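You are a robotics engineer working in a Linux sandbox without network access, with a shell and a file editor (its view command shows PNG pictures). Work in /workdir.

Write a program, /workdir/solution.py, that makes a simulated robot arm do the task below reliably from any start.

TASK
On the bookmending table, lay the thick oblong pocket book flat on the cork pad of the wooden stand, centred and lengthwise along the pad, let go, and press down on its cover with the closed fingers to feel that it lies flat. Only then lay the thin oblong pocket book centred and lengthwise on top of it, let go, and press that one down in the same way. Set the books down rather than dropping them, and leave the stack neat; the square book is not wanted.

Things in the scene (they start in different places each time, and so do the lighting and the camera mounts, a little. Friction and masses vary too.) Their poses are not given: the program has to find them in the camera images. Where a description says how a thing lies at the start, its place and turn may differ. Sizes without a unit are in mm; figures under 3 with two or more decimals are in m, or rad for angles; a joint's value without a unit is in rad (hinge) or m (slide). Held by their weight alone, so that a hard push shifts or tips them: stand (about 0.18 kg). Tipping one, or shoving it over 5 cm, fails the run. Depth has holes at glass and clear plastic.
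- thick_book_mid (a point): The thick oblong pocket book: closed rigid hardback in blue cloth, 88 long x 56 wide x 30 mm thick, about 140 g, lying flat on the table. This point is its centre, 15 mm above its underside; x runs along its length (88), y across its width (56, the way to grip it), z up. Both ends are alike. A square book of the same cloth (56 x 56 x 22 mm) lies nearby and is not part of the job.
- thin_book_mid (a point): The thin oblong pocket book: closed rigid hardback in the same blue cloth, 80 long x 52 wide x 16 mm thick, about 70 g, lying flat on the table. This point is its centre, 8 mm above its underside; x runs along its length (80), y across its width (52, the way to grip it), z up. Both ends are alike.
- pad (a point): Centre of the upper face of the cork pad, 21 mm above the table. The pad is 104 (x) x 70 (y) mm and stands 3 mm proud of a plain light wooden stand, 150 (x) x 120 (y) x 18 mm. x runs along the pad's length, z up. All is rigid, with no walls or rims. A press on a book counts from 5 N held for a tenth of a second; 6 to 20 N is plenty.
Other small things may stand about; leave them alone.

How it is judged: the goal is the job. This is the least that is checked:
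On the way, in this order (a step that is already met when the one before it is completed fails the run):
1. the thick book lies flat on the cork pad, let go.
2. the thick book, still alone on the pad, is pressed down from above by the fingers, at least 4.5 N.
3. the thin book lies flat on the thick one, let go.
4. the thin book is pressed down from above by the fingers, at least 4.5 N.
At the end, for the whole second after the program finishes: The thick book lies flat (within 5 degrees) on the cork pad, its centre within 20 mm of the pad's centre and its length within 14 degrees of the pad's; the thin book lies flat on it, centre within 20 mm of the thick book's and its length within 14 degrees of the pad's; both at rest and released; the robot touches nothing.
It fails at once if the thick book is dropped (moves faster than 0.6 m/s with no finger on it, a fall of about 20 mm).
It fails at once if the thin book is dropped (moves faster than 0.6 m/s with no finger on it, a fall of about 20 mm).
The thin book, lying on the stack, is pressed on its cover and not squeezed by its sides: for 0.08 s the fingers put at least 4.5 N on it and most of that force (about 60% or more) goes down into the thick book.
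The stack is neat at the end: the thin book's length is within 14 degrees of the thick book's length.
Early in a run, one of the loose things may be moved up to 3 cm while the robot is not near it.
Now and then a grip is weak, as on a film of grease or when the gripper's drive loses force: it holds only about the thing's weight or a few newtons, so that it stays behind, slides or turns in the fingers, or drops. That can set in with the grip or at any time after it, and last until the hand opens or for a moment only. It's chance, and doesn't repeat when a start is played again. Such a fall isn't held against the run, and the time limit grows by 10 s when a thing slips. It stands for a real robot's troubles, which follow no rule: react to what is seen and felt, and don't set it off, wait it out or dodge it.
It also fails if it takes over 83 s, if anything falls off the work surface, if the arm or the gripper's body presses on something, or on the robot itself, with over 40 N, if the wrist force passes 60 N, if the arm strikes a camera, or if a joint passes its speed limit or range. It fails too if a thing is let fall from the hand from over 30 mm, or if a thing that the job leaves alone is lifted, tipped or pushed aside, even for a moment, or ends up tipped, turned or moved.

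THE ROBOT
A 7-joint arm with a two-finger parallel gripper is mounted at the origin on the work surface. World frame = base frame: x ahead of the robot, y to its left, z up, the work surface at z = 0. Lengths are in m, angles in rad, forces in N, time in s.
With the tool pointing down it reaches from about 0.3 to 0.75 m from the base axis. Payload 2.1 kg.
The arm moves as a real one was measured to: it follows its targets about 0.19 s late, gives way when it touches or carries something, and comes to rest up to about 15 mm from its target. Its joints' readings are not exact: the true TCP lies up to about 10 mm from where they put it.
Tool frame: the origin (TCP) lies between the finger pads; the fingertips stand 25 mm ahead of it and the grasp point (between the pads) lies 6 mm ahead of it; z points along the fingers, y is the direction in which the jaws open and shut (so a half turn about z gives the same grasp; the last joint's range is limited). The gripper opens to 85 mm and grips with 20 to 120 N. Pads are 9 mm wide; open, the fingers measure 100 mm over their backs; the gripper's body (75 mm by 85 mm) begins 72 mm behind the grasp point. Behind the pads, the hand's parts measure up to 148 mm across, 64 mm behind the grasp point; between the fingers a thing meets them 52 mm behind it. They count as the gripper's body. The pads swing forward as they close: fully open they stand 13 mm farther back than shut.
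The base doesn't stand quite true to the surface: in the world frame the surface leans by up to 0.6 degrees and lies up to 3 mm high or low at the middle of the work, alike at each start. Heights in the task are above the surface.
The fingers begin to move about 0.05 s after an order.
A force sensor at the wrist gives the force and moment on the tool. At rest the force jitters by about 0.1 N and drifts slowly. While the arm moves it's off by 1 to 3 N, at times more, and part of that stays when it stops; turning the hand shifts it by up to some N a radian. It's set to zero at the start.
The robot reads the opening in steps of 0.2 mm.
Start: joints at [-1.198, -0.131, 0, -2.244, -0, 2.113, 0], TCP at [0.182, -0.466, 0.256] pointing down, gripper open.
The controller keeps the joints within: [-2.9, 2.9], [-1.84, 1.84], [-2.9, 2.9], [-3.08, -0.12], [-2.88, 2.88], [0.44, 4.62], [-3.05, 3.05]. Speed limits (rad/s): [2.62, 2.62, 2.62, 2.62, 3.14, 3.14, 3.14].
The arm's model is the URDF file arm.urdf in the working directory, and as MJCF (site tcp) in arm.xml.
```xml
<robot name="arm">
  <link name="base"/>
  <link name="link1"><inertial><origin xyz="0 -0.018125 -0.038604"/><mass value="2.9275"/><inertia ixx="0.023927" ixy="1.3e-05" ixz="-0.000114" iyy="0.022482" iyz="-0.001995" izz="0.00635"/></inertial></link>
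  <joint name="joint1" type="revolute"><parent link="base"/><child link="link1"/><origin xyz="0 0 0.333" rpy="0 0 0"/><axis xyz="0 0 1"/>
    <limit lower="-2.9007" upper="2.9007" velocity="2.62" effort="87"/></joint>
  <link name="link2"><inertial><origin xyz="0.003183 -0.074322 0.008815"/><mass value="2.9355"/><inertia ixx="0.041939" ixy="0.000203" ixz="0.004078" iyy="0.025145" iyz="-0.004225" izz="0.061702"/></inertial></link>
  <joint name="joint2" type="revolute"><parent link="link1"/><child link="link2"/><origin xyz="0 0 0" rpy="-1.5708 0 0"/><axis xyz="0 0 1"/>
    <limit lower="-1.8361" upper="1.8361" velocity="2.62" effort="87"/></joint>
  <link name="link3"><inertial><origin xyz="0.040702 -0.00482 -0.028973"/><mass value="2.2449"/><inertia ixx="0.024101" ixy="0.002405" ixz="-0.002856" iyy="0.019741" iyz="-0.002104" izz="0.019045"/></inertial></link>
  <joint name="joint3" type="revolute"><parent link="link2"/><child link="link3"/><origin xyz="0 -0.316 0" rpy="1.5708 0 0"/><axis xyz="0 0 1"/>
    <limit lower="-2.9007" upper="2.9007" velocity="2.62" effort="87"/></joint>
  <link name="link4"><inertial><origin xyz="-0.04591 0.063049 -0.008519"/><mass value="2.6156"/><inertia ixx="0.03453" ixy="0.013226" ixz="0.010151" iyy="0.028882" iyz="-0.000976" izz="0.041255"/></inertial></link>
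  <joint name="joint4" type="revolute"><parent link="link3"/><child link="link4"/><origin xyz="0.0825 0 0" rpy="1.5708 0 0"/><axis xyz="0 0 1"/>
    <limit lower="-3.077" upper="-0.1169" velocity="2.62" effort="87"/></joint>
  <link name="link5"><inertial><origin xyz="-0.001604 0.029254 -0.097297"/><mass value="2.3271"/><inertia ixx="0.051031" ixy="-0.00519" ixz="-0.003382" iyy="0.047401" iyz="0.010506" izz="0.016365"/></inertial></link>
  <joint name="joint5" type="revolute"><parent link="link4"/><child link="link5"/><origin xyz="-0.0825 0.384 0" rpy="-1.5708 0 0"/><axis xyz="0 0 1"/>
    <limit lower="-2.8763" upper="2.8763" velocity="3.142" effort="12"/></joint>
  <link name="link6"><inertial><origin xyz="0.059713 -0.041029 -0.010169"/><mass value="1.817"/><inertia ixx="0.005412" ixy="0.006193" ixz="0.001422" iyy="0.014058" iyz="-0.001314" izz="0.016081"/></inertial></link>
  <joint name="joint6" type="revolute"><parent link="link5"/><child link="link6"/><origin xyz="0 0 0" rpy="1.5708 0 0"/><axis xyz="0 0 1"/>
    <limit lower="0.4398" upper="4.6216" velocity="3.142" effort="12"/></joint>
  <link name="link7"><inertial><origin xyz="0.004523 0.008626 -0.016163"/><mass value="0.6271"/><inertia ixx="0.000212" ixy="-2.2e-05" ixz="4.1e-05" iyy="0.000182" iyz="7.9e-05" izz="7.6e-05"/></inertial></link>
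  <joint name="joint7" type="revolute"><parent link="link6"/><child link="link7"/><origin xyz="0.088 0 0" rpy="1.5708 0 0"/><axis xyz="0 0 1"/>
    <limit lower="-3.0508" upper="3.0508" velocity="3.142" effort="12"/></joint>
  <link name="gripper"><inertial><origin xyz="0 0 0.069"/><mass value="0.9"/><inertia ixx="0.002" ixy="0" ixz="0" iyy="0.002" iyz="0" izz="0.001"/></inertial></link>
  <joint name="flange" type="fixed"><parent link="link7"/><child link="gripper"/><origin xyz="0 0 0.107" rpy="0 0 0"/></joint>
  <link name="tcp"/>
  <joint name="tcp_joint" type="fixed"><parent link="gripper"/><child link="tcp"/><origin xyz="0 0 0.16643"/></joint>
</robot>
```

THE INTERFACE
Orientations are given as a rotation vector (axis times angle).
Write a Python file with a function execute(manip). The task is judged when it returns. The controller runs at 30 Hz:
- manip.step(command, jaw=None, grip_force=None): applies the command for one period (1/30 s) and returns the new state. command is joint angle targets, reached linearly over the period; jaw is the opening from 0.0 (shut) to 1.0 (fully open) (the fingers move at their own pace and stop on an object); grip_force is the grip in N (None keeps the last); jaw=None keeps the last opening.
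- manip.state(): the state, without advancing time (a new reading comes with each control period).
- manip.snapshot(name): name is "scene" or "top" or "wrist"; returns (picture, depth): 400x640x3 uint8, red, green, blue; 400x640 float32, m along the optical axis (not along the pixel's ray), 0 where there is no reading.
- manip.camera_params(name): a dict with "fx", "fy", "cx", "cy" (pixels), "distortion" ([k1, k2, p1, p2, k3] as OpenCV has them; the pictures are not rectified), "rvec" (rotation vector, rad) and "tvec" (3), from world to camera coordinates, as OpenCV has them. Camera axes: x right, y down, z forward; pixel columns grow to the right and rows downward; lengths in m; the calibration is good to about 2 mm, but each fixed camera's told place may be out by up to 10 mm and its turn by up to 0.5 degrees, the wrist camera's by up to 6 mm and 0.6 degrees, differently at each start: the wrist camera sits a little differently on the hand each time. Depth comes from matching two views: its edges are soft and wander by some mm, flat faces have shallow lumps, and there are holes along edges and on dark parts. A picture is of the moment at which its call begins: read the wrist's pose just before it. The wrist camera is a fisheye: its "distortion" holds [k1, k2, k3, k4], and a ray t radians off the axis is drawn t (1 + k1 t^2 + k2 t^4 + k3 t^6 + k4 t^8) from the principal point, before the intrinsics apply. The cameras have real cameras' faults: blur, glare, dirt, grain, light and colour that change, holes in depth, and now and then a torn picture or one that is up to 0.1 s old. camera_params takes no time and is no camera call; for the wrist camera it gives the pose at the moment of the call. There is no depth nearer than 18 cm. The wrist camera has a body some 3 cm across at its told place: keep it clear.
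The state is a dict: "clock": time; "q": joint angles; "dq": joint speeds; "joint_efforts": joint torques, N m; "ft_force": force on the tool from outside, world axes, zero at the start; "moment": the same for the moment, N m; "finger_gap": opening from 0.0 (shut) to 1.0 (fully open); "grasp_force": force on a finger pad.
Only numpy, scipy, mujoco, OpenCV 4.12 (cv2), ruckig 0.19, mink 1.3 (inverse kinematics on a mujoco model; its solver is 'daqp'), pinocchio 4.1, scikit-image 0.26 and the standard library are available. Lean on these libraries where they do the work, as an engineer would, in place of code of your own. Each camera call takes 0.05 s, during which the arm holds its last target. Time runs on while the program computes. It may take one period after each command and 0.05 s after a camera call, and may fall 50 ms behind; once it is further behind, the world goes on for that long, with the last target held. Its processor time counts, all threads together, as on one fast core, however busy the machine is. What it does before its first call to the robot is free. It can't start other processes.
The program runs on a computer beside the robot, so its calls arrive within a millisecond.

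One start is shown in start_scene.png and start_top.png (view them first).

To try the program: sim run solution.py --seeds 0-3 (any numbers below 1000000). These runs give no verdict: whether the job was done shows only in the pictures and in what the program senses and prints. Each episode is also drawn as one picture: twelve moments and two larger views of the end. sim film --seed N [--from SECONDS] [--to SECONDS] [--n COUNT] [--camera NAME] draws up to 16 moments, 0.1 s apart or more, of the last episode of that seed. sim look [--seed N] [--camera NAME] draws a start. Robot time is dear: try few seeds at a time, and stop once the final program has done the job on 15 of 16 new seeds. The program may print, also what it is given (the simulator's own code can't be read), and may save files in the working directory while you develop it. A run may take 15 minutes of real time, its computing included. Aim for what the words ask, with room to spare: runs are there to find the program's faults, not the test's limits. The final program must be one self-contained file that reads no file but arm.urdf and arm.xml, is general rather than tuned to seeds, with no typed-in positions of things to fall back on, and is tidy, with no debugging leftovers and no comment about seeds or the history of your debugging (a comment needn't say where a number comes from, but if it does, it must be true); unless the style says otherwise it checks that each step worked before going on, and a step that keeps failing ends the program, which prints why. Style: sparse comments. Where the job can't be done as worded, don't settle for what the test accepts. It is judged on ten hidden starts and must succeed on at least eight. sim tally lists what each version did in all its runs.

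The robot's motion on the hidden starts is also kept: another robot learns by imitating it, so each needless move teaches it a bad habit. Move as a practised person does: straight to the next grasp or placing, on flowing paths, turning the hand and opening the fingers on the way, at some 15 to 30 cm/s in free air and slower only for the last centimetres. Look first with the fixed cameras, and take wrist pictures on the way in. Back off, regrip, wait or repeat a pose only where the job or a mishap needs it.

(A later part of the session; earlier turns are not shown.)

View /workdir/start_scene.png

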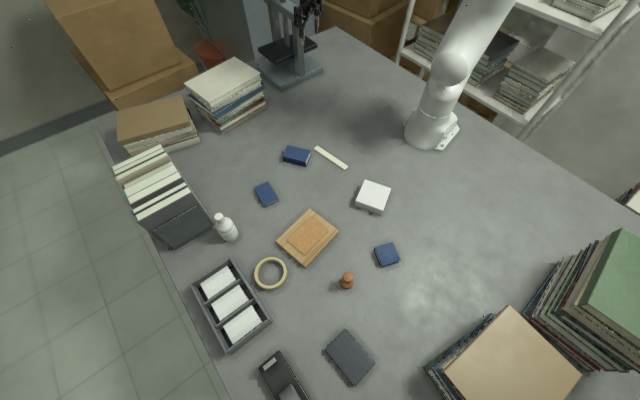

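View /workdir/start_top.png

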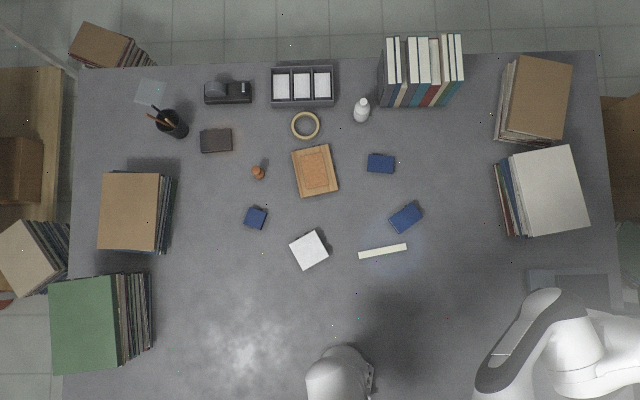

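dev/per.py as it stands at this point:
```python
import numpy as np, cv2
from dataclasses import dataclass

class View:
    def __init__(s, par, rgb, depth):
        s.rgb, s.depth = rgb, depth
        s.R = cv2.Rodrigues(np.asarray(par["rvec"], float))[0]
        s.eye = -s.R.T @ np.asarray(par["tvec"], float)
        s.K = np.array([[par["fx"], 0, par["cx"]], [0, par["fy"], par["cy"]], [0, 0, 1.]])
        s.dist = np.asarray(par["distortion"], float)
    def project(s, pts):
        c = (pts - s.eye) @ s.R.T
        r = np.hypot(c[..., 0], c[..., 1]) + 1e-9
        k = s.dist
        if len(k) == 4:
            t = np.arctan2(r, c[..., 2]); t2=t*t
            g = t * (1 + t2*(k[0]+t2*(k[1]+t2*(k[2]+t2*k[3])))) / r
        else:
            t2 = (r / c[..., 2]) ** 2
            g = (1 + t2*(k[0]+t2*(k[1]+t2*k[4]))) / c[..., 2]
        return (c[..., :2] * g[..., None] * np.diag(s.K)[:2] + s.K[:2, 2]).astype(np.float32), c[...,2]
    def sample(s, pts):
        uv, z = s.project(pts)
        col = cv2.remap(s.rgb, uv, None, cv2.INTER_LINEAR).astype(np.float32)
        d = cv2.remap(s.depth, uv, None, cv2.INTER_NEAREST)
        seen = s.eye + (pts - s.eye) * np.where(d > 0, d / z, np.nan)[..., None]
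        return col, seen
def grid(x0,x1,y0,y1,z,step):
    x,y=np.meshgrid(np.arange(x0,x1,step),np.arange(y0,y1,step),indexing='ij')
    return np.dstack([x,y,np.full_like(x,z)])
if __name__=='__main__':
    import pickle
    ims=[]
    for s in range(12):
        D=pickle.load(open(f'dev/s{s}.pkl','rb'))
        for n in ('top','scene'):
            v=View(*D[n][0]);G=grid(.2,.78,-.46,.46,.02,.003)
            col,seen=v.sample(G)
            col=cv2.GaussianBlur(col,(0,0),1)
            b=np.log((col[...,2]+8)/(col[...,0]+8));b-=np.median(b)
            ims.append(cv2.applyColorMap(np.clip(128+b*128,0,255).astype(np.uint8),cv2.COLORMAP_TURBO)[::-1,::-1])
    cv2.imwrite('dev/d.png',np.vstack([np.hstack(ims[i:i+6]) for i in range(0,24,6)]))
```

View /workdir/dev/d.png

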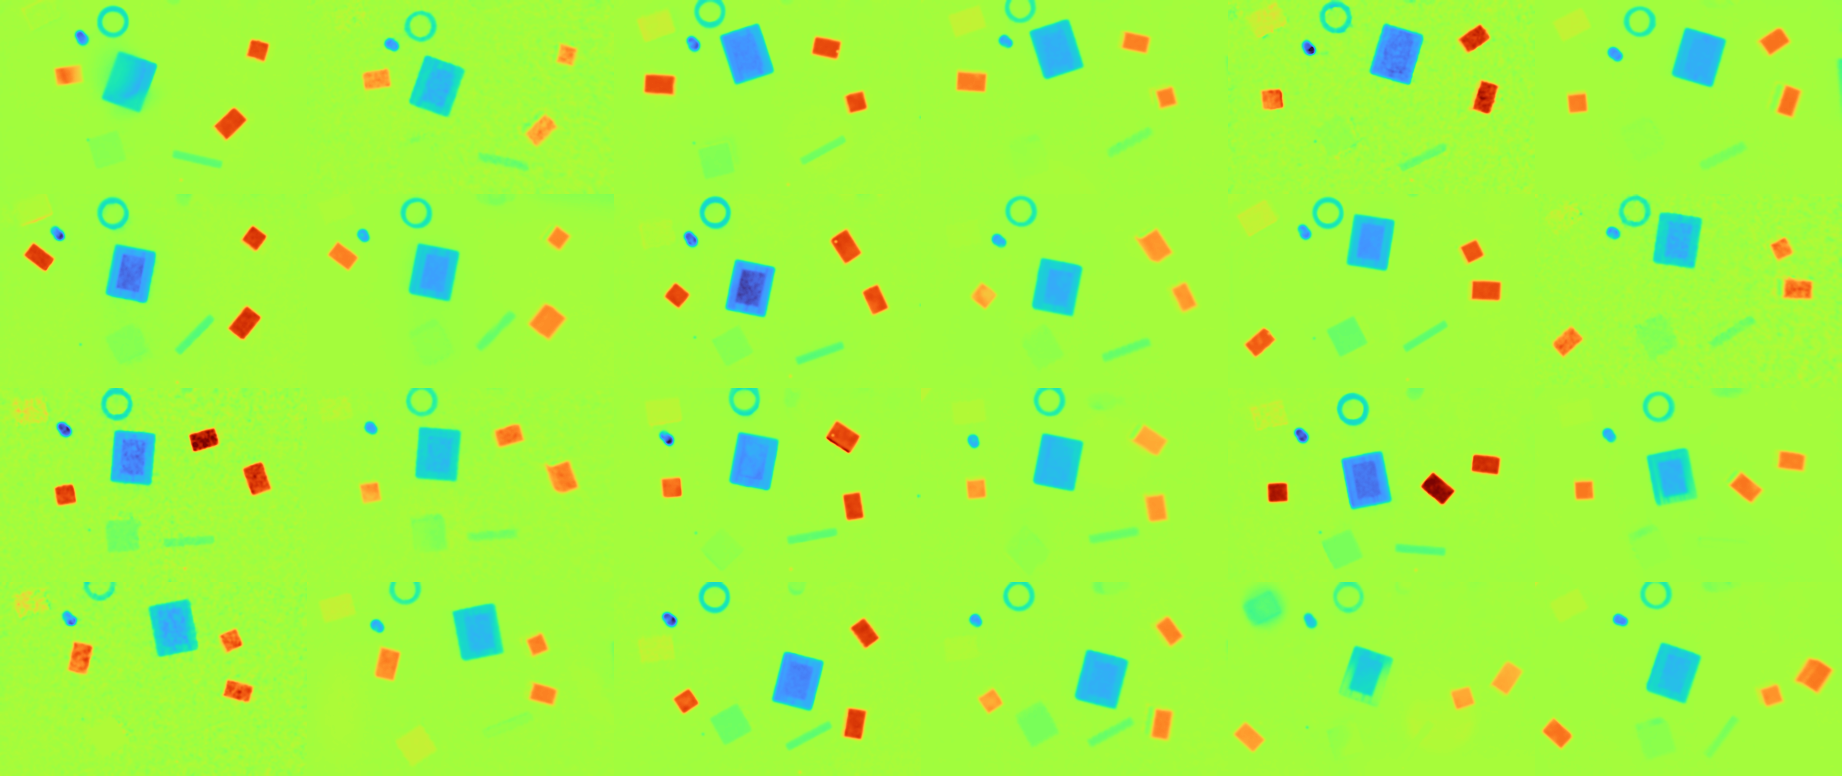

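```bash
cd /workdir; cat > dev/ex.py <<'E'
import numpy as np, cv2, mujoco, mink, pickle, sys
from scipy.spatial.transform import Rotation as Ro
exec(open('/workdir/dev/per.py').read().split("if __name__")[0])
M=mujoco.MjModel.from_xml_path('arm.xml')
def execute(manip):
    v=View(manip.camera_params('top'),*manip.snapshot('top'))
    G=grid(.2,.78,-.46,.46,.02,.003);col,seen=v.sample(G);col=cv2.GaussianBlur(col,(0,0),1)
    b=np.log((col[...,2]+8)/(col[...,0]+8));b-=np.median(b)
    def blobs(m):
        n,l,st,_=cv2.connectedComponentsWithStats(m.astype(np.uint8));o=[]
        for i in range(1,n):
            if st[i,4]<200: continue
            p=G[l==i][:,:2];(x,y),(w,h),a=cv2.minAreaRect(p.astype(np.float32));a=np.radians(a)+(np.pi/2 if h>w else 0)
            o.append((x,y,(a+np.pi/2)%np.pi-np.pi/2,np.nanmedian(seen[l==i][:,2]),st[i,4]))
        return o
    bk=max(blobs(b>.3),key=lambda o:o[3]);sd=max(blobs(b<-.25),key=lambda o:o[4]);print(bk,sd)
    s=manip.state();cfg=mink.Configuration(M);cfg.update(s['q'])
    ft=mink.FrameTask('tcp','site',1.,.5,lm_damping=1e-4);pt=mink.PostureTask(M,1e-3);pt.set_target(s['q'])
    d=mujoco.MjData(M)
    def fk(q):
        d.qpos[:]=q;mujoco.mj_kinematics(M,d);R=d.site_xmat[0].reshape(3,3);return np.r_[d.site_xpos[0],np.arctan2(R[1,0],R[0,0])]
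    cur=fk(s['q']);log=[];pics=[];S={'s':s,'cur':cur,'jaw':1.,'off':np.zeros(7)};hist=[]
    def tick(p,ki):
        T=mink.SE3.from_rotation_and_translation(mink.SO3.from_rpy_radians(np.pi,0,p[3]),p[:3]);ft.set_target(T)
        for _ in range(2): cfg.integrate_inplace(mink.solve_ik(cfg,[ft,pt],1.,'daqp',1e-6),1.)
        hist.append(cfg.q.copy())
        S['off']+=ki*(hist[max(0,len(hist)-7)]-S['s']['q'])/30
        S['s']=manip.step(cfg.q+S['off'],S['jaw'],40);log.append(dict(S['s'],ref=p.copy(),qref=cfg.q.copy(),cmd=cfg.q+S['off'],act=fk(S['s']['q'])))
    def mv(p,T,hold=0,ki=0,stop=None):
        p=np.array(p);a=S['cur'].copy();n=int(T*30)
        for i in range(1,n+1):
            u=i/n;u=u if stop else u**3*(10-15*u+6*u*u);S['cur']=a+(p-a)*u;tick(S['cur'],ki)
            if stop and S['s']['ft_force'][2]>stop:break
        for i in range(int(hold*30)):tick(S['cur'],0 if stop else ki)
    def pic(n):
        pics.append((n,manip.state(),manip.camera_params('wrist'))+tuple(manip.snapshot('wrist')))
    x,y,a=bk[:3]
    mv([x,y,.15,a],2.2,1);pic('b15');mv([x,y,.09,a],1,1);pic('b09');mv([x,y,.09,a],.1,1.5,2);pic('b09i')
    mv([x,y,.033,a],1.5,.7,2);pic('bg');S['jaw']=0.;mv(S['cur'],.1,1);pic('held')
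    mv([x,y,.11,a],1,.5,2);pic('lift');x,y,a=sd[:3]
    mv([x,y,.11,a],2,.7,2);pic('over');mv([x,y,.07,a],.8,.3,2);pic('low')
    mv([x,y,.03,a],2,.5,2,stop=5);pic('down');S['jaw']=.9;mv(S['cur'],.1,.6);pic('open')
    mv([x,y,.095,a],.8,.2,2);pic('up');S['jaw']=0.;mv(S['cur'],.1,.8,2);pic('shut')
    mv([x,y,.05,a],2.2,.8,2,stop=7);mv([x,y,.15,a],1,.3,2);pic('end')
    pickle.dump((log,pics),open('/workdir/dev/ex.pkl','wb'))
E
sim run dev/ex.py --seeds 1
cat > dev/b.py <<'E'
import pickle,cv2,numpy as np
np.set_printoptions(precision=1,suppress=True,linewidth=200)
log,pics=pickle.load(open('dev/ex.pkl','rb'))
for i,l in enumerate(log):
    if i%4==0: print('%.2f'%l['clock'],l['ref']*1e3,(l['act']-log[max(0,i-6)]['ref'])*1e3,(l['q']-log[max(0,i-6)]['cmd'])*1e3,l['ft_force'],'%.1f %.0f'%(l['finger_gap']*85,l['grasp_force']))
ims=[cv2.resize(p[3][40:330,140:500,::-1],None,fx=1.38,fy=1.38,interpolation=cv2.INTER_CUBIC) for p in pics if p[0]!='b09i']
cv2.imwrite('dev/d.png',np.vstack([np.hstack(ims[i:i+4]) for i in range(0,12,4)]))
E
python3 dev/b.py; python3 -c "import matplotlib"
```

View /workdir/dev/d.png

```text
seed 1: ran (24.73 s)
  peaks (forces smoothed over 0.04 s; joint_speed as a share of its limit): {'wrist_N': 12.21, 'joint_speed': 0.57}
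  printed:
    (0.52751225233078, 0.32322150468826294, np.float64(1.5152979138904081), np.float64(0.030658256211896107), np.int32(585)) (0.6189500093460083, 0.06065000593662262, np.float64(0.3217505061777093), np.float64(0.018784164142397586), np.int32(2108))
seed 1 drawn, picture: /workdir/pics/film_13_1.png
1 run
0.08 [  181.9  -464.9   255.  -1197.9] [-0.  -0.   0.  -0.1] [-0.   2.2 -0.   3.2  0.  -4.   0.1] [-0.1  0.1 -0.1] 85.0 0
0.22 [  183.2  -461.9   254.6 -1187.5] [-0.1  0.2 -0.2 -0.1] [-0.   2.3 -0.   2.7 -0.  -4.   0.1] [0.1 0.1 0. ] 85.0 0
0.35 [  188.9  -448.9   252.8 -1142.5] [-0.6  0.7 -1.5 -1.7] [-0.   3.7 -0.4  1.5 -0.1 -4.4  1.3] [-0.2  0.2  0.5] 85.0 0
0.48 [  201.1  -421.1   249.1 -1047.1] [-0.7 -0.7 -4.3 -1.6] [ 1.2 16.6 -2.8 10.1 -0.9 -8.6  0.6] [-0.2 -0.3  0.4] 85.0 0
0.62 [ 220.4 -377.   243.2 -895. ] [ 0.6 -2.4 -7.   3.2] [  3.4  35.8  -3.1  25.9  -4.  -18.8  -0.6] [-1.5 -0.7 -0.3] 85.0 0
0.75 [ 246.8 -316.8  235.2 -688. ] [ 4.  -3.6 -7.6  9.2] [  8.4  53.1  -1.2  41.9 -10.  -27.7   3.8] [-0.3 -0.9 -2.3] 85.0 0
0.88 [ 279.1 -243.1  225.4 -434.3] [10.3 -2.1 -6.4 13.4] [ 15.4  66.3   3.7  54.6  -8.9 -33.2  11.8] [-1.1 -1.6  0.1] 85.0 0
1.02 [ 315.8 -159.6  214.3 -146.7] [16.2  2.9 -4.4 15.7] [ 21.4  74.5  12.3  61.7  -4.3 -33.8  22.5] [ 0.2 -2.2  1.1] 85.0 0
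1.15 [354.7 -70.9 202.5 158.6] [18.4  9.6 -2.4 15.6] [ 22.9  72.9  22.8  60.4  -0.4 -26.8  32.8] [-1.3 -1.4 -2.2] 85.0 0
1.28 [393.6  17.8 190.7 464. ] [14.5 14.2 -0.3 12.2] [ 18.8  52.4  29.3  47.2  -2.5 -16.3  39.5] [1.6 1.5 0.3] 85.0 0
1.42 [430.2 101.4 179.5 751.6] [ 4.1 12.2  2.9  5.3] [ 12.7   4.3  29.2  16.1 -13.7  -8.9  44.6] [ 1.4  1.3 -0.3] 85.0 0
1.55 [ 462.5  175.1  169.7 1005.3] [-7.2  5.9  5.6 -6. ] [  9.  -44.5  27.5 -19.1 -15.5  -7.3  47.8] [-0.5  2.4  0.2] 85.0 0
1.68 [ 488.9  235.2  161.7 1212.3] [-15.3  -0.    6.5  -9.6] [ 20.2 -69.9  15.  -41.  -19.9 -11.4  52.7] [-0.5  1.6  0. ] 85.0 0
1.82 [ 508.3  279.4  155.8 1364.4] [-18.7  -2.    6.7   0.8] [ 51.6 -84.2 -18.3 -54.3 -10.1  -6.2  39.1] [-0.1  3.9  0.5] 85.0 0
1.95 [ 520.4  307.1  152.1 1459.8] [-13.5  -1.2   7.8  -9.3] [ 29.5 -84.2 -15.1 -61.2  19.5  26.2  20.8] [ 1.6  3.  -0.7] 85.0 0
2.08 [ 526.2  320.2  150.4 1504.8] [ -9.1  -1.    5.2 -23.4] [ -8.3 -55.1   7.8 -53.9  20.3  36.   22.9] [1.4 3.1 0.1] 85.0 0
2.22 [ 527.5  323.2  150.  1515.2] [ -6.5  -1.1  -0.4 -30. ] [-18.8 -27.3  11.4 -43.2  17.6  36.7  22.9] [ 1.2  1.6 -0.8] 85.0 0
2.35 [ 527.5  323.2  150.  1515.3] [ -5.3   0.3  -4.7 -28.3] [-17.6  -8.6  10.  -32.7  15.2  34.4  19.9] [ 0.3  1.6 -0.3] 85.0 0
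2.48 [ 527.5  323.2  150.  1515.3] [ -4.3   1.2  -5.5 -22.7] [-15.   -1.4   8.8 -25.1  13.7  30.3  14.4] [-0.2  1.4 -0.5] 85.0 0
2.62 [ 527.5  323.2  150.  1515.3] [ -3.6   1.1  -4.6 -20.5] [-14.9  -1.4   8.8 -22.3  13.7  27.9  11.5] [-0.1  1.1  0.2] 85.0 0
2.75 [ 527.5  323.2  150.  1515.3] [ -3.3   1.1  -4.2 -19.9] [-15.   -1.4   8.8 -21.3  13.7  27.1  10.6] [-0.2  1.  -0.2] 85.0 0
2.88 [ 527.5  323.2  150.  1515.3] [ -3.3   1.1  -4.2 -19.6] [-14.9  -1.5   8.7 -21.3  13.7  27.1  10.4] [-0.6  1.2 -0.2] 85.0 0
3.02 [ 527.5  323.2  150.  1515.3] [ -3.3   1.   -4.2 -19.6] [-15.   -1.5   8.8 -21.3  13.7  27.   10.3] [-0.4  1.2 -0.3] 85.0 0
3.15 [ 527.5  323.2  150.  1515.3] [ -3.3   1.   -4.2 -19.7] [-15.   -1.5   8.8 -21.3  13.7  27.   10.4] [-0.3  1.1 -0.2] 85.0 0
3.33 [ 527.5  323.2  150.  1515.3] [ -3.3   1.   -4.2 -19.6] [-14.9  -1.5   8.8 -21.3  13.7  27.   10.3] [-0.4  1.1 -0.3] 85.0 0
3.47 [ 527.5  323.2  147.9 1515.3] [ -3.3   1.   -4.2 -19.6] [-14.9  -1.4   8.8 -21.3  13.7  27.   10.3] [-0.4  1.1 -0.2] 85.0 0
3.60 [ 527.5  323.2  140.2 1515.3] [ -3.1   0.7  -3.9 -18.9] [-14.7  -2.2   8.4 -21.   13.   26.1   9.9] [-0.2  1.2 -0.5] 85.0 0
3.73 [ 527.5  323.2  127.4 1515.3] [ -3.   -0.5  -1.8 -15.3] [-13.5  -5.9   7.5 -18.2  13.3  17.5   5.7] [-0.1  1.2  0.1] 85.0 0
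3.87 [ 527.5  323.2  112.6 1515.3] [-4.  -2.9  0.3 -7.6] [-12.3  -9.1   7.1 -12.6  15.1  -1.2  -3.8] [-0.6  1.  -0. ] 85.0 0
4.00 [ 527.5  323.2   99.8 1515.3] [-4.2 -4.3  1.5 -0.3] [-11.4  -8.6   6.8  -6.5  17.2 -14.9 -14. ] [-0.5  1.2 -0.4] 85.0 0
4.13 [ 527.5  323.2   92.1 1515.3] [-3.8 -4.4  0.9  2. ] [-11.4  -4.2   6.9  -2.3  18.  -18.7 -18.3] [ 0.1  0.9 -0.1] 85.0 0
4.27 [ 527.5  323.2   90.  1515.3] [-4.1 -4.  -0.9  2.7] [-12.    1.4   7.8  -0.1  18.6 -19.4 -20.3] [ 0.2  0.7 -0.3] 85.0 0
4.40 [ 527.5  323.2   90.  1515.3] [-4.7 -3.5 -2.2  2.9] [-12.7   5.2   8.7   0.6  19.  -19.1 -21. ] [-0.5  1.  -0.3] 85.0 0
4.53 [ 527.5  323.2   90.  1515.3] [-4.8 -3.2 -2.4  3. ] [-12.6   5.8   9.    0.6  19.  -18.4 -20.9] [-0.3  0.8 -0.3] 85.0 0
4.67 [ 527.5  323.2   90.  1515.3] [-4.8 -2.9 -2.4  3.2] [-12.3   5.8   9.    0.6  19.  -18.  -20.8] [-0.4  0.6 -0.2] 85.0 0
4.80 [ 527.5  323.2   90.  1515.3] [-4.8 -2.8 -2.3  3.2] [-12.2   5.7   9.    0.7  19.  -17.8 -20.6] [-0.2  1.  -0.1] 85.0 0
4.93 [ 527.5  323.2   90.  1515.3] [-4.8 -2.9 -2.3  3.3] [-12.2   5.8   9.    0.6  19.  -17.9 -20.7] [-0.4  0.8 -0. ] 85.0 0
5.07 [ 527.5  323.2   90.  1515.3] [-4.8 -2.9 -2.3  3.1] [-12.3   5.8   9.    0.6  19.  -17.8 -20.7] [-0.4  0.6 -0. ] 85.0 0
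5.20 [ 527.5  323.2   90.  1515.3] [-4.8 -2.9 -2.3  3.2] [-12.3   5.7   9.    0.7  19.  -17.8 -20.7] [-0.4  0.9 -0.2] 85.0 0
5.38 [ 527.5  323.2   90.  1515.3] [-4.8 -2.9 -2.3  3.2] [-12.2   5.7   9.    0.7  19.  -17.9 -20.7] [-0.4  0.8  0.2] 85.0 0
5.52 [ 527.5  323.2   90.  1515.3] [-4.6 -2.7 -2.3  3.1] [-12.1   5.8   9.    0.7  18.1 -16.9 -19.9] [-0.3  0.6  0.2] 85.0 0
5.65 [ 527.5  323.2   90.  1515.3] [-3.7 -2.  -1.9  2.5] [-13.8   6.9  10.7   0.8  17.6 -16.7 -19.8] [-0.4  0.8 -0.4] 85.0 0
5.78 [ 527.5  323.2   90.  1515.3] [-2.8 -0.9 -1.8  2. ] [-14.8   8.4  12.3   0.9  17.7 -16.9 -20. ] [-0.2  0.7 -0.1] 85.0 0
5.92 [ 527.5  323.2   90.  1515.3] [-2.2  0.  -1.8  1.5] [-15.1  10.   13.    1.1  17.7 -16.8 -19.9] [-0.6  0.8 -0.1] 85.0 0
6.05 [ 527.5  323.2   90.  1515.3] [-1.6  0.5 -1.8  1.1] [-15.4  11.5  13.5   1.3  17.6 -16.4 -19.9] [-0.4  0.9  0.2] 85.0 0
6.18 [ 527.5  323.2   90.  1515.3] [-1.2  0.7 -2.   0.7] [-15.9  13.   13.9   1.5  17.5 -16.  -20. ] [-0.6  0.8  0.1] 85.0 0
6.32 [ 527.5  323.2   90.  1515.3] [-0.8  0.7 -2.   0.4] [-16.5  14.6  14.4   1.7  17.2 -15.4 -20.1] [-0.8  0.9 -0.3] 85.0 0
6.45 [ 527.5  323.2   90.  1515.3] [-0.6  0.6 -2.1  0.2] [-17.   16.1  14.8   1.8  16.9 -14.8 -20.1] [-0.7  0.9 -0.1] 85.0 0
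6.58 [ 527.5  323.2   90.  1515.3] [-0.4  0.6 -2.   0.1] [-17.3  17.7  15.2   2.3  16.7 -14.4 -20.1] [-0.6  0.9 -0. ] 85.0 0
6.72 [ 527.5  323.2   90.  1515.3] [-0.2  0.8 -1.8  0. ] [-17.5  19.1  15.5   3.   16.4 -13.9 -20. ] [-0.6  0.8  0. ] 85.0 0
6.85 [ 527.5  323.2   90.  1515.3] [ 0.   0.8 -1.5  0. ] [-17.5  20.1  15.7   3.5  16.2 -13.5 -20. ] [-0.4  1.2 -0. ] 85.0 0
7.03 [ 527.5  323.2   90.  1515.3] [ 0.4  0.7 -0.8  0. ] [-17.4  20.1  15.5   3.8  15.8 -13.  -19.9] [ 0.1  1.  -0. ] 85.0 0
7.17 [ 527.5  323.2   89.3 1515.3] [ 0.6  0.7 -0.4  0.1] [-17.3  20.5  15.5   4.3  15.6 -12.5 -19.9] [-0.3  0.9 -0.1] 85.0 0
7.30 [ 527.5  323.2   86.7 1515.3] [ 0.6  0.6 -0.3 -0.1] [-16.9  21.   15.2   4.7  15.5 -12.2 -19.7] [-0.4  0.7 -0.2] 85.0 0
7.43 [ 527.5  323.2   81.5 1515.3] [ 0.9 -0.1  0.7 -0.3] [-15.9  19.   14.    5.4  15.6 -14.2 -19.8] [-0.3  0.9  0.3] 85.0 0
7.57 [ 527.5  323.2   74.1 1515.3] [ 1.7 -1.3  3.3 -0.7] [-13.6  12.7  11.6   6.2  16.6 -18.6 -20.1] [-0.7  0.9  0.2] 85.0 0
7.70 [ 527.5  323.2   65.1 1515.3] [ 2.4 -2.2  6.5 -0.9] [-11.4   3.6   9.5   5.2  18.3 -21.9 -20.3] [-0.   0.6  0.7] 85.0 0
7.83 [ 527.5  323.2   55.6 1515.3] [ 1.9 -2.4  6.9 -0.4] [-10.4  -1.9   8.6   2.5  18.9 -22.4 -19.9] [-0.8  1.3  0.9] 85.0 0
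7.97 [ 527.5  323.2   46.9 1515.3] [ 0.8 -2.2  4.5  0.3] [-10.   -3.1   7.8   0.4  18.8 -21.7 -19.7] [0.5 0.9 0.5] 85.0 0
8.10 [ 527.5  323.2   39.9 1515.3] [-0.4 -2.   1.   0.7] [-10.5  -2.2   7.4  -1.6  18.7 -20.  -20. ] [-0.6  1.   0.4] 85.0 0
8.23 [ 527.5  323.2   35.4 1515.3] [-1.6 -1.7 -1.9  1.2] [-11.9  -1.9   7.7  -4.7  18.3 -17.  -20.2] [-0.1  1.5 -0.5] 85.0 0
8.37 [ 527.5  323.2   33.3 1515.3] [-2.3 -1.6 -3.1  1.2] [-13.6  -3.    8.4  -8.   18.8 -15.2 -20.8] [-0.3  0.6  0.5] 85.0 0
8.50 [ 527.5  323.2   33.  1515.3] [-2.7 -1.4 -3.   1.2] [-14.8  -5.    9.4 -11.1  19.5 -14.3 -21. ] [0.3 0.9 0.2] 85.0 0
8.63 [ 527.5  323.2   33.  1515.3] [-2.6 -0.9 -2.1  1. ] [-15.1  -6.7   9.8 -12.9  20.2 -13.8 -20.9] [-0.6  1.   0.3] 85.0 0
8.77 [ 527.5  323.2   33.  1515.3] [-2.  -0.1 -1.4  1.1] [-14.6  -7.2   9.7 -13.9  19.9 -11.7 -20.4] [-0.1  0.9  0.1] 85.0 0
8.90 [ 527.5  323.2   33.  1515.3] [-1.2  0.5 -0.7  1. ] [-14.4  -7.5   9.5 -14.6  19.7  -9.7 -20.1] [-0.5  0.9  0.3] 85.0 0
9.03 [ 527.5  323.2   33.  1515.3] [-0.5  0.8 -0.2  0.6] [-14.5  -8.    9.4 -15.3  19.4  -7.7 -19.7] [-0.2  0.6 -0.1] 85.0 0
9.17 [ 527.5  323.2   33.  1515.3] [0.  0.8 0.  0.2] [-14.6  -8.4   9.1 -16.1  19.2  -5.7 -19.4] [-0.4  0.5  0. ] 85.0 0
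9.35 [ 527.5  323.2   33.  1515.3] [ 0.3  0.7  0.1 -0.2] [-14.5  -8.7   8.8 -16.7  19.   -3.8 -19. ] [-0.3  0.8 -0.1] 79.0 0
9.48 [ 527.5  323.2   33.  1515.3] [ 1.1  0.8  0.6 -0.6] [-14.5  -8.9   8.5 -16.1  18.7  -2.3 -18.7] [0.1 0.9 0.1] 59.2 0
9.62 [ 527.5  323.2   33.  1515.3] [ 2.   1.5  1.4 -0.7] [-13.6  -8.9   8.4 -13.8  18.6  -2.3 -18.7] [-0.3  0.1  6. ] 53.9 42
9.75 [ 527.5  323.2   33.  1515.3] [ 2.   1.5  1.4 -0.6] [-13.5  -8.8   8.4 -13.7  18.6  -2.3 -18.7] [-0.2  0.7  1.9] 53.9 41
9.88 [ 527.5  323.2   33.  1515.3] [ 2.1  1.5  1.4 -0.7] [-13.6  -8.9   8.4 -13.7  18.6  -2.3 -18.7] [-0.2  0.7  1.8] 53.9 41
10.02 [ 527.5  323.2   33.  1515.3] [ 2.1  1.5  1.4 -0.7] [-13.6  -8.9   8.4 -13.7  18.6  -2.3 -18.7] [-0.3  0.8  1.6] 53.9 41
10.15 [ 527.5  323.2   33.  1515.3] [ 2.1  1.5  1.4 -0.7] [-13.6  -8.9   8.4 -13.7  18.6  -2.3 -18.7] [-0.3  0.8  1.7] 53.9 41
10.28 [ 527.5  323.2   33.  1515.3] [ 2.1  1.5  1.4 -0.7] [-13.6  -8.8   8.4 -13.7  18.6  -2.3 -18.7] [-0.2  0.7  1.6] 53.9 41
10.47 [ 527.5  323.2   33.2 1515.3] [ 2.1  1.5  1.4 -0.6] [-13.5  -8.9   8.5 -13.7  18.6  -2.3 -18.7] [-0.3  0.7  1.7] 53.9 41
10.60 [ 527.5  323.2   37.5 1515.3] [ 2.1  1.5  1.4 -0.7] [-13.6  -8.8   8.4 -13.7  18.7  -2.3 -18.7] [-0.2  0.6  1.8] 53.9 41
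10.73 [ 527.5  323.2   49.2 1515.3] [ 2.1  1.6 -0.  -0.7] [-11.8  -6.4   6.2 -12.8  16.3   1.9 -17.1] [-0.6  0.8  0.1] 53.9 41
10.87 [ 527.5  323.2   66.7 1515.3] [ 3.4  2.1 -6.8 -1.2] [ -3.8   7.7  -4.1  -7.9   5.   15.6 -10.1] [-0.6  0.9 -2.1] 53.7 42
11.00 [ 527.5  323.2   85.6 1515.3] [  5.3   3.8 -13.6  -2.9] [  6.8  26.5 -13.8   1.7 -12.8  26.2   3.8] [-0.1  0.2 -2.7] 53.7 42
11.13 [ 527.5  323.2  100.6 1515.3] [  6.1   5.4 -13.  -10.9] [ 11.4  35.8 -15.3   9.3 -20.1  26.5  17.3] [-0.2  1.2 -2.4] 53.7 42
11.27 [ 527.5  323.2  108.5 1515.3] [  6.2   5.   -6.1 -12.4] [ 13.5  33.7 -15.6  12.6 -21.6  23.6  20.8] [ 0.3  1.  -1.2] 53.7 42
11.40 [ 527.5  323.2  110.  1515.3] [  5.8   3.6   2.1 -10.2] [ 16.3  28.  -16.8  15.7 -22.3  18.8  22.6] [ 0.2  0.6 -1.2] 53.7 42
11.53 [ 527.5  323.2  110.  1515.3] [ 4.8  2.4  7.2 -6.6] [ 19.2  24.1 -18.3  18.  -22.9  15.6  23.6] [ 0.1  0.4 -0.7] 53.7 42
11.67 [ 527.5  323.2  110.  1515.3] [ 2.4  1.   6.5 -3.4] [ 20.3  24.2 -19.5  16.4 -23.6  15.3  24.4] [-0.4  0.3 -1.8] 53.7 42
11.80 [ 527.5  323.2  110.  1515.3] [-0.5 -1.5  3.3 -1.4] [ 20.1  23.3 -20.6  12.6 -24.4  12.9  24.8] [-0.3  0.9 -1.7] 53.7 42
11.98 [ 527.5  323.2  110.  1515.2] [-2.2 -3.6  1.2 -0.2] [ 19.3  21.  -21.2   9.8 -23.9   9.8  23.8] [ 0.2  0.4 -1.7] 53.7 42
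12.12 [ 528.   321.9  110.  1509.2] [-2.3 -3.7  1.  -0. ] [ 20.1  18.6 -21.7  10.  -23.6   6.7  24.2] [ 0.   0.7 -1.4] 53.7 42
12.25 [ 529.9  316.2  110.  1483.5] [-2.3 -3.7  1.1 -0.4] [ 20.2  16.4 -22.    9.4 -22.4   3.5  23.9] [-0.1  1.2 -1.4] 53.7 42
12.38 [ 534.1  304.4  110.  1429.9] [-2.2 -3.1  1.1  5. ] [ 19.5  16.8 -21.2  11.1 -19.5  -1.4  16.1] [-0.3  1.3 -1.7] 53.7 42
12.52 [ 540.5  286.   110.  1346.1] [-1.7 -2.1  0.6 10. ] [ 16.8  21.6 -17.7  16.8 -17.6  -9.2   8.1] [-1.   1.9  0. ] 53.7 42
12.65 [ 549.   261.5  110.  1234.6] [-0.9 -1.3 -0.7  8. ] [ 10.8  31.4 -10.4  24.8 -19.2 -18.3   6.4] [-0.2  1.8 -0.6] 53.7 42
12.78 [ 559.2  232.2  110.  1101.6] [ 0.7 -1.2 -2.   2.7] [  5.   40.   -5.1  30.9 -20.9 -21.4   4.1] [-0.8  1.3 -1.1] 53.7 42
12.92 [570.4 200.1 110.  955.8] [ 2.5 -3.2 -2.8 -4. ] [  2.1  44.6  -4.6  34.6 -21.6 -22.3   0. ] [ 0.9  1.7 -0.3] 53.7 42
13.05 [581.7 167.5 110.  807.4] [  3.4  -6.1  -2.6 -10.8] [ -0.3  45.9  -4.9  36.1 -21.8 -22.9  -4.2] [-0.7  1.8 -1. ] 53.7 42
13.18 [592.5 136.5 110.  666.8] [  3.3  -8.7  -1.3 -16.5] [ -2.1  44.4  -4.9  35.5 -22.  -23.2  -8. ] [ 0.3  1.9 -0.9] 53.7 42
13.32 [602.  109.4 110.  543.5] [  2.2 -10.1   0.2 -20.6] [ -3.4  40.5  -4.4  32.3 -22.  -22.2 -11.2] [ 1.5  1.9 -1.6] 53.7 42
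13.45 [609.5  87.8 110.  445.3] [ -0.7 -10.4   0.8 -22.8] [ -5.   33.3  -3.3  21.6 -21.8 -17.  -13.1] [-0.3 -0.9 -0.9] 53.7 42
13.58 [614.8  72.7 110.  376.6] [ -3.6  -9.4   0.9 -23.2] [ -5.8  25.9  -2.1  10.4 -21.9 -12.3 -14. ] [-0.8  0.  -1.8] 53.7 42
13.72 [617.7  64.1 110.  337.5] [ -4.4  -7.5   2.2 -22.6] [ -5.   17.4  -1.7   1.2 -21.3  -6.8 -14.3] [-0.3 -0.  -2.2] 53.7 42
13.85 [618.8  61.  110.  323.1] [ -3.8  -5.3   4.4 -21.3] [ -3.6   7.8  -1.6  -7.4 -20.4  -0.5 -13.4] [ 0.6  0.7 -2.4] 53.7 42
13.98 [619.   60.7 110.  321.8] [ -2.9  -3.    6.  -20.1] [ -3.3  -0.7  -0.4 -15.3 -19.5   5.2 -10.7] [ 0.2  0.7 -1. ] 53.7 42
14.12 [619.   60.7 110.  321.8] [ -1.8  -1.8   5.9 -20.4] [ -4.1  -5.4   0.4 -20.6 -18.8  10.5  -6.7] [ 0.3  0.5 -1.4] 53.7 42
14.25 [619.   60.7 110.  321.8] [ -0.9  -1.4   4.2 -21.3] [ -4.8  -6.9  -0.4 -24.  -17.5  15.8  -2.9] [ 0.3  0.8 -0.8] 53.7 42
14.38 [619.   60.7 110.  321.8] [  0.   -1.    2.  -22.4] [ -5.4  -6.5  -1.  -26.  -16.2  21.3   1.8] [-0.2  0.5 -1.4] 53.7 42
14.52 [619.   60.7 110.  321.8] [  0.9  -0.7   0.1 -23.3] [ -6.   -5.6  -1.7 -27.2 -14.9  26.6   6.6] [-0.2  1.  -1.7] 53.7 42
14.65 [619.   60.7 110.  321.8] [  1.4  -0.3  -0.8 -23.6] [ -6.   -4.8  -2.3 -27.6 -13.5  29.8  11.4] [ 0.3  0.6 -1.5] 53.7 42
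14.83 [619.   60.7 108.6 321.8] [  1.3   0.4  -0.8 -22.4] [ -4.6  -4.5  -2.9 -26.7 -12.3  29.3  16.1] [ 0.4  0.9 -1.4] 53.7 42
14.97 [619.   60.7 101.6 321.8] [  1.    0.9  -0.7 -19.3] [ -4.1  -4.8  -3.4 -27.5 -10.7  31.2  18.5] [ 0.1  0.7 -1.1] 53.7 42
15.10 [619.   60.7  90.  321.8] [ -0.1   1.9   0.4 -15.5] [ -5.9  -6.1  -0.5 -27.2  -5.5  27.2  18. ] [ 0.  -0.3 -0.5] 53.7 42
15.23 [619.   60.7  78.4 321.8] [ -3.1   3.1   2.3 -13.1] [-10.   -8.8   6.  -25.    4.8  11.5  14.9] [-0.1  1.1 -1.5] 53.7 42
15.37 [619.   60.7  71.4 321.8] [-5.7  2.6  2.7 -7.9] [-11.7 -10.6   8.7 -22.7  10.5  -3.9  10.1] [ 0.6  0.1 -1. ] 53.7 42
15.50 [619.   60.7  70.  321.8] [-5.5  1.8  0.5 -1.8] [-13.   -8.    9.7 -21.1  12.6  -6.7   5.1] [ 0.6  0.6 -2.2] 53.7 42
15.63 [619.   60.7  70.  321.8] [-4.3  1.2 -3.   2.4] [-13.8  -2.9  10.1 -18.8  13.5  -7.2   1.5] [-0.2  0.4 -2.4] 53.7 42
15.77 [619.   60.7  70.  321.8] [-2.4  0.8 -4.3  5. ] [-13.8   0.1  10.1 -15.9  14.1  -8.3  -1.3] [ 0.2  1.2 -2.3] 53.7 42
15.95 [619.   60.7  68.  321.8] [ 0.4  1.  -2.8  7.4] [-13.8   1.8  11.3 -11.   14.6 -10.2  -4.6] [-0.   0.6 -1.4] 53.7 42
16.08 [619.   60.7  65.3 321.8] [ 1.4  0.9 -1.9  8.9] [-13.3   3.6  11.   -8.4  15.5 -12.   -8.3] [-0.2  0.3 -1.5] 53.7 42
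16.22 [619.   60.7  62.7 321.8] [ 2.1  0.3  0.5 10.2] [-12.7   2.1  10.5  -5.5  17.1 -16.  -13.2] [-0.2  0.4 -1.3] 53.7 42
16.35 [619.   60.7  60.  321.8] [ 2.6 -0.3  2.  10.9] [-12.1   1.8  10.   -2.4  18.4 -18.8 -17.7] [-0.1  0.5 -1.4] 53.7 42
16.48 [619.   60.7  57.3 321.8] [ 2.8 -0.4  2.1  9.5] [-11.7   2.9   9.9   0.7  18.7 -20.6 -19.6] [-0.2  0.4 -1.5] 53.7 42
16.62 [619.   60.7  54.7 321.8] [ 2.8 -0.2  1.3  7.1] [-11.2   4.9   9.7   3.6  18.6 -21.7 -20.2] [ 0.5  1.  -1.2] 53.7 42
16.75 [619.   60.7  52.  321.8] [ 2.4 -0.1  0.2  4.8] [-11.    6.6   9.6   5.3  18.4 -22.  -20.7] [-2.8  0.   7.8] 53.7 43
16.88 [619.   60.7  52.  321.8] [2.9 0.  2.8 2.9] [-12.3   2.6  11.9   7.8  19.7 -26.3 -21.6] [-0.7  0.3  2. ] 53.7 42
17.02 [619.   60.7  52.  321.8] [3.  0.1 4.1 2.3] [-12.9   0.7  13.2   9.1  20.4 -29.3 -22.1] [-1.1  0.4  2.6] 53.7 42
17.15 [619.   60.7  52.  321.8] [2.9 0.  4.1 2.1] [-12.9   0.7  13.1   9.1  20.4 -29.3 -22. ] [-1.   0.4  2.6] 53.7 42
17.33 [619.   60.7  52.  321.8] [2.9 0.1 4.1 2.2] [-12.9   0.7  13.2   9.   20.4 -29.3 -22. ] [-1.4  0.5  2.6] 53.7 42
17.47 [619.   60.7  52.  321.8] [ 2.7 -0.   3.2  2. ] [-12.    1.7  11.8   8.2  20.  -27.2 -21.5] [0.2 0.7 0.3] 69.5 0
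17.60 [619.   60.7  52.  321.8] [2.5 0.  2.5 1.9] [-11.4   2.6  11.    7.5  19.6 -25.7 -21.2] [0.2 0.7 0.2] 76.5 0
17.73 [619.   60.7  52.  321.8] [2.5 0.  2.3 2. ] [-11.3   2.9  10.9   7.4  19.6 -25.5 -21.2] [0.2 0.8 0.1] 76.5 0
17.87 [619.   60.7  52.  321.8] [2.5 0.  2.3 2. ] [-11.3   2.9  10.9   7.4  19.6 -25.4 -21.2] [0.3 0.9 0.1] 76.5 0
18.00 [619.   60.7  52.  321.8] [2.5 0.1 2.3 2.1] [-11.3   2.9  10.9   7.4  19.6 -25.4 -21.2] [0.2 1.  0.3] 76.5 0
18.18 [619.   60.7  53.5 321.8] [2.5 0.1 2.3 2. ] [-11.3   2.8  10.9   7.4  19.6 -25.4 -21.1] [0.1 0.9 0.3] 76.5 0
18.32 [619.   60.7  61.  321.8] [2.5 0.1 2.1 1.8] [-11.    3.3  10.7   8.4  19.6 -25.7 -21.3] [0.1 0.8 0.1] 76.5 0
18.45 [619.   60.7  73.5 321.8] [ 2.6  0.  -1.9  1.9] [ -7.2  10.8   6.2  10.9  15.9 -19.7 -19.7] [-0.3  0.9 -0.2] 76.5 0
18.58 [619.   60.7  86.  321.8] [ 4.7 -0.5 -7.8  2. ] [  2.   22.2  -5.1  13.3   6.6  -2.3 -14.4] [-0.   0.7 -1. ] 76.5 0
18.72 [619.   60.7  93.5 321.8] [ 8.3 -0.5 -9.5  4.4] [ 12.3  28.5 -15.5  14.7  -6.6  16.8  -6.7] [ 0.4 -0.2 -0.4] 76.5 0
18.85 [619.   60.7  95.  321.8] [ 8.7 -0.7 -5.9  4.5] [ 16.9  27.5 -18.4  15.3 -16.3  19.4   1.2] [0.8 1.3 0.7] 76.5 0
18.98 [619.   60.7  95.  321.8] [ 7.4 -0.8  0.1 -0. ] [ 19.1  22.9 -19.4  16.5 -18.9  16.6   7.4] [0.  1.  0.5] 76.5 0
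19.17 [619.   60.7  95.  321.8] [ 4.9 -0.7  3.7 -6.6] [ 18.3  20.7 -17.9  17.4 -18.6  12.4  12.7] [-0.   0.2  0.2] 75.1 0
19.30 [619.   60.7  95.  321.8] [ 3.  -0.9  2.6 -9.9] [ 20.1  22.2 -20.4  15.9 -22.4  16.8  18.5] [ 0.5  0.5 -0.6] 55.7 0
19.43 [619.   60.7  95.  321.8] [  1.3  -0.9   1.5 -11.7] [ 20.6  21.3 -21.1  13.9 -24.   18.3  23.3] [ 0.4  0.6 -0.2] 35.9 0
19.57 [619.   60.7  95.  321.8] [  0.1  -0.7   0.8 -10.3] [ 20.8  20.3 -21.2  12.7 -24.3  18.6  25. ] [ 0.4  0.4 -0.1] 15.8 0
19.70 [619.   60.7  95.  321.8] [-0.4 -0.6  0.7 -7.8] [ 20.8  19.2 -21.3  12.  -24.4  18.5  25.7] [0.  0.3 0.1] 0.2 0
19.83 [619.   60.7  95.  321.8] [-0.6 -0.4  0.7 -5.1] [ 20.8  18.1 -21.3  11.1 -24.4  18.7  26. ] [ 0.2  0.4 -0.3] 0.0 0
19.97 [619.   60.7  95.  321.8] [-0.7 -0.3  0.8 -3. ] [ 20.9  17.  -21.4  10.2 -24.3  18.8  26.2] [ 0.3  0.7 -0.1] 0.0 0
20.15 [619.   60.7  93.  321.8] [-0.8 -0.3  0.8 -1.2] [ 20.9  16.  -21.5   9.2 -24.2  18.9  25.9] [ 0.   0.3 -0.2] 0.0 0
20.28 [619.   60.7  90.2 321.8] [-1.1 -0.2  1.2 -0.7] [ 20.5  13.8 -21.    7.7 -23.8  17.9  26.3] [ 0.   0.5 -0.2] 0.0 0
20.42 [619.   60.7  87.5 321.8] [-2.3 -0.1  3.  -0.2] [ 18.4   8.  -18.3   5.  -21.2  12.9  25.3] [ 0.6  0.9 -0.4] 0.0 0
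20.55 [619.   60.7  84.8 321.8] [-3.6  0.1  4.1  0.2] [ 16.1   3.2 -15.4   2.3 -18.4   7.6  23.9] [0.4 0.4 0.3] 0.0 0
20.68 [619.   60.7  82.  321.8] [-4.8  0.5  4.1  0.3] [ 13.1   0.5 -11.7   1.  -15.    0.9  22.1] [0.  0.2 0.7] 0.0 0
20.82 [619.   60.7  79.3 321.8] [-6.3  1.   3.2  0.3] [  9.6  -1.3  -7.3  -0.4 -10.8  -7.1  19.8] [ 0.2  0.3 -0. ] 0.0 0
20.95 [619.   60.7  76.6 321.8] [-7.5  1.6  2.2  0.2] [  5.5  -2.9  -2.2  -2.   -5.9 -14.8  17.1] [-0.9 -0.   6.6] 0.0 4
21.08 [619.   60.7  73.9 321.8] [-6.8  1.5  4.9 -0.3] [  0.8 -10.7   3.3  -3.3  -0.5 -23.1  14.1] [-1.1  0.7  3.7] -0.0 2
21.22 [619.   60.7  71.1 321.8] [-5.2  1.3  7.5 -1.5] [ -4.5 -17.4   8.7  -4.8   5.7 -27.9  10.5] [-1.4  0.9  6.2] -0.0 3
21.35 [619.   60.7  69.8 321.8] [-3.3  0.9 10.1 -3. ] [-10.2 -24.8  14.1  -6.2  12.5 -31.7   6.6] [-2.3  1.3  9. ] -0.0 5
21.48 [619.   60.7  69.8 321.8] [-2.   0.7 12.8 -3.6] [-14.9 -34.2  19.3  -7.6  20.  -38.3   2.2] [-2.3  1.3  9.5] -0.0 5
21.62 [619.   60.7  69.8 321.8] [-1.9  0.7 12.8 -3.6] [-14.4 -34.2  18.8  -7.7  19.9 -37.7   2.3] [-2.5  1.2 10.2] -0.0 5
21.75 [619.   60.7  69.8 321.8] [-1.8  0.7 12.8 -3.7] [-14.4 -34.2  18.7  -7.7  19.9 -37.6   2.3] [-2.3  1.2 10.1] -0.0 5
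21.88 [619.   60.7  69.8 321.8] [-1.8  0.7 12.8 -3.7] [-14.4 -34.2  18.7  -7.6  20.  -37.5   2.3] [-2.2  1.3 10. ] -0.0 5
22.02 [619.   60.7  69.8 321.8] [-1.9  0.7 12.8 -3.7] [-14.4 -34.2  18.7  -7.7  19.9 -37.6   2.3] [-2.4  1.2  9.9] -0.0 5
22.15 [619.   60.7  70.  321.8] [-1.8  0.7 12.8 -3.7] [-14.4 -34.2  18.7  -7.6  19.9 -37.5   2.3] [-2.4  1.1 10.2] -0.0 5
22.28 [619.   60.7  74.4 321.8] [-1.8  0.7 12.7 -3.4] [-13.4 -34.2  17.9  -7.6  19.8 -37.4   2.3] [-2.9  0.9 12.1] -0.0 6
22.42 [619.   60.7  86.6 321.8] [-1.6  0.8 11.3 -2.2] [-16.1 -38.3  20.9  -8.8  23.4 -39.9  -0.3] [-2.4  1.   9.8] -0.0 5
22.55 [619.   60.7 104.9 321.8] [-1.1  0.7  3.5 -2.4] [-14.  -30.5  17.1  -9.8  21.8 -30.4   1.1] [-1.2  1.   3.4] -0.0 2
22.68 [619.   60.7 124.5 321.8] [  0.9   0.5 -10.6  -3.3] [-5.4 -9.2  5.2 -9.9 12.3 -5.9  7.3] [ 0.1  0.6 -0.1] 0.0 0
22.82 [619.   60.7 140.2 321.8] [  6.6  -0.6 -21.4  -2.3] [  7.1  14.9 -10.2  -3.   -3.5  19.9  15. ] [ 0.4  0.3 -0.8] 0.0 0
22.95 [619.   60.7 148.5 321.8] [ 10.   -1.7 -20.8   0.3] [ 14.2  25.6 -16.2   4.3 -18.6  24.6  22.9] [1.  1.3 0.8] 0.0 0
23.08 [619.   60.7 150.  321.8] [  9.9  -1.7 -11.4   1.4] [ 17.1  22.5 -17.4   6.7 -21.6  22.9  25. ] [ 1.   1.6 -0. ] 0.0 0
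23.22 [619.   60.7 150.  321.8] [ 7.5 -1.3 -1.1  2.3] [ 19.   15.5 -18.1   6.9 -21.7  19.2  25.3] [1.3 0.4 0.7] 0.0 0
23.35 [619.   60.7 150.  321.8] [ 5.4 -0.6  4.3  2.6] [ 20.6  14.8 -18.7  10.5 -22.1  15.7  25.4] [-0.3  0.6  0.7] 0.0 0
Traceback (most recent call last):
  File "<string>", line 1, in <module>
    import matplotlib
ModuleNotFoundError: No module named 'matplotlib'
```

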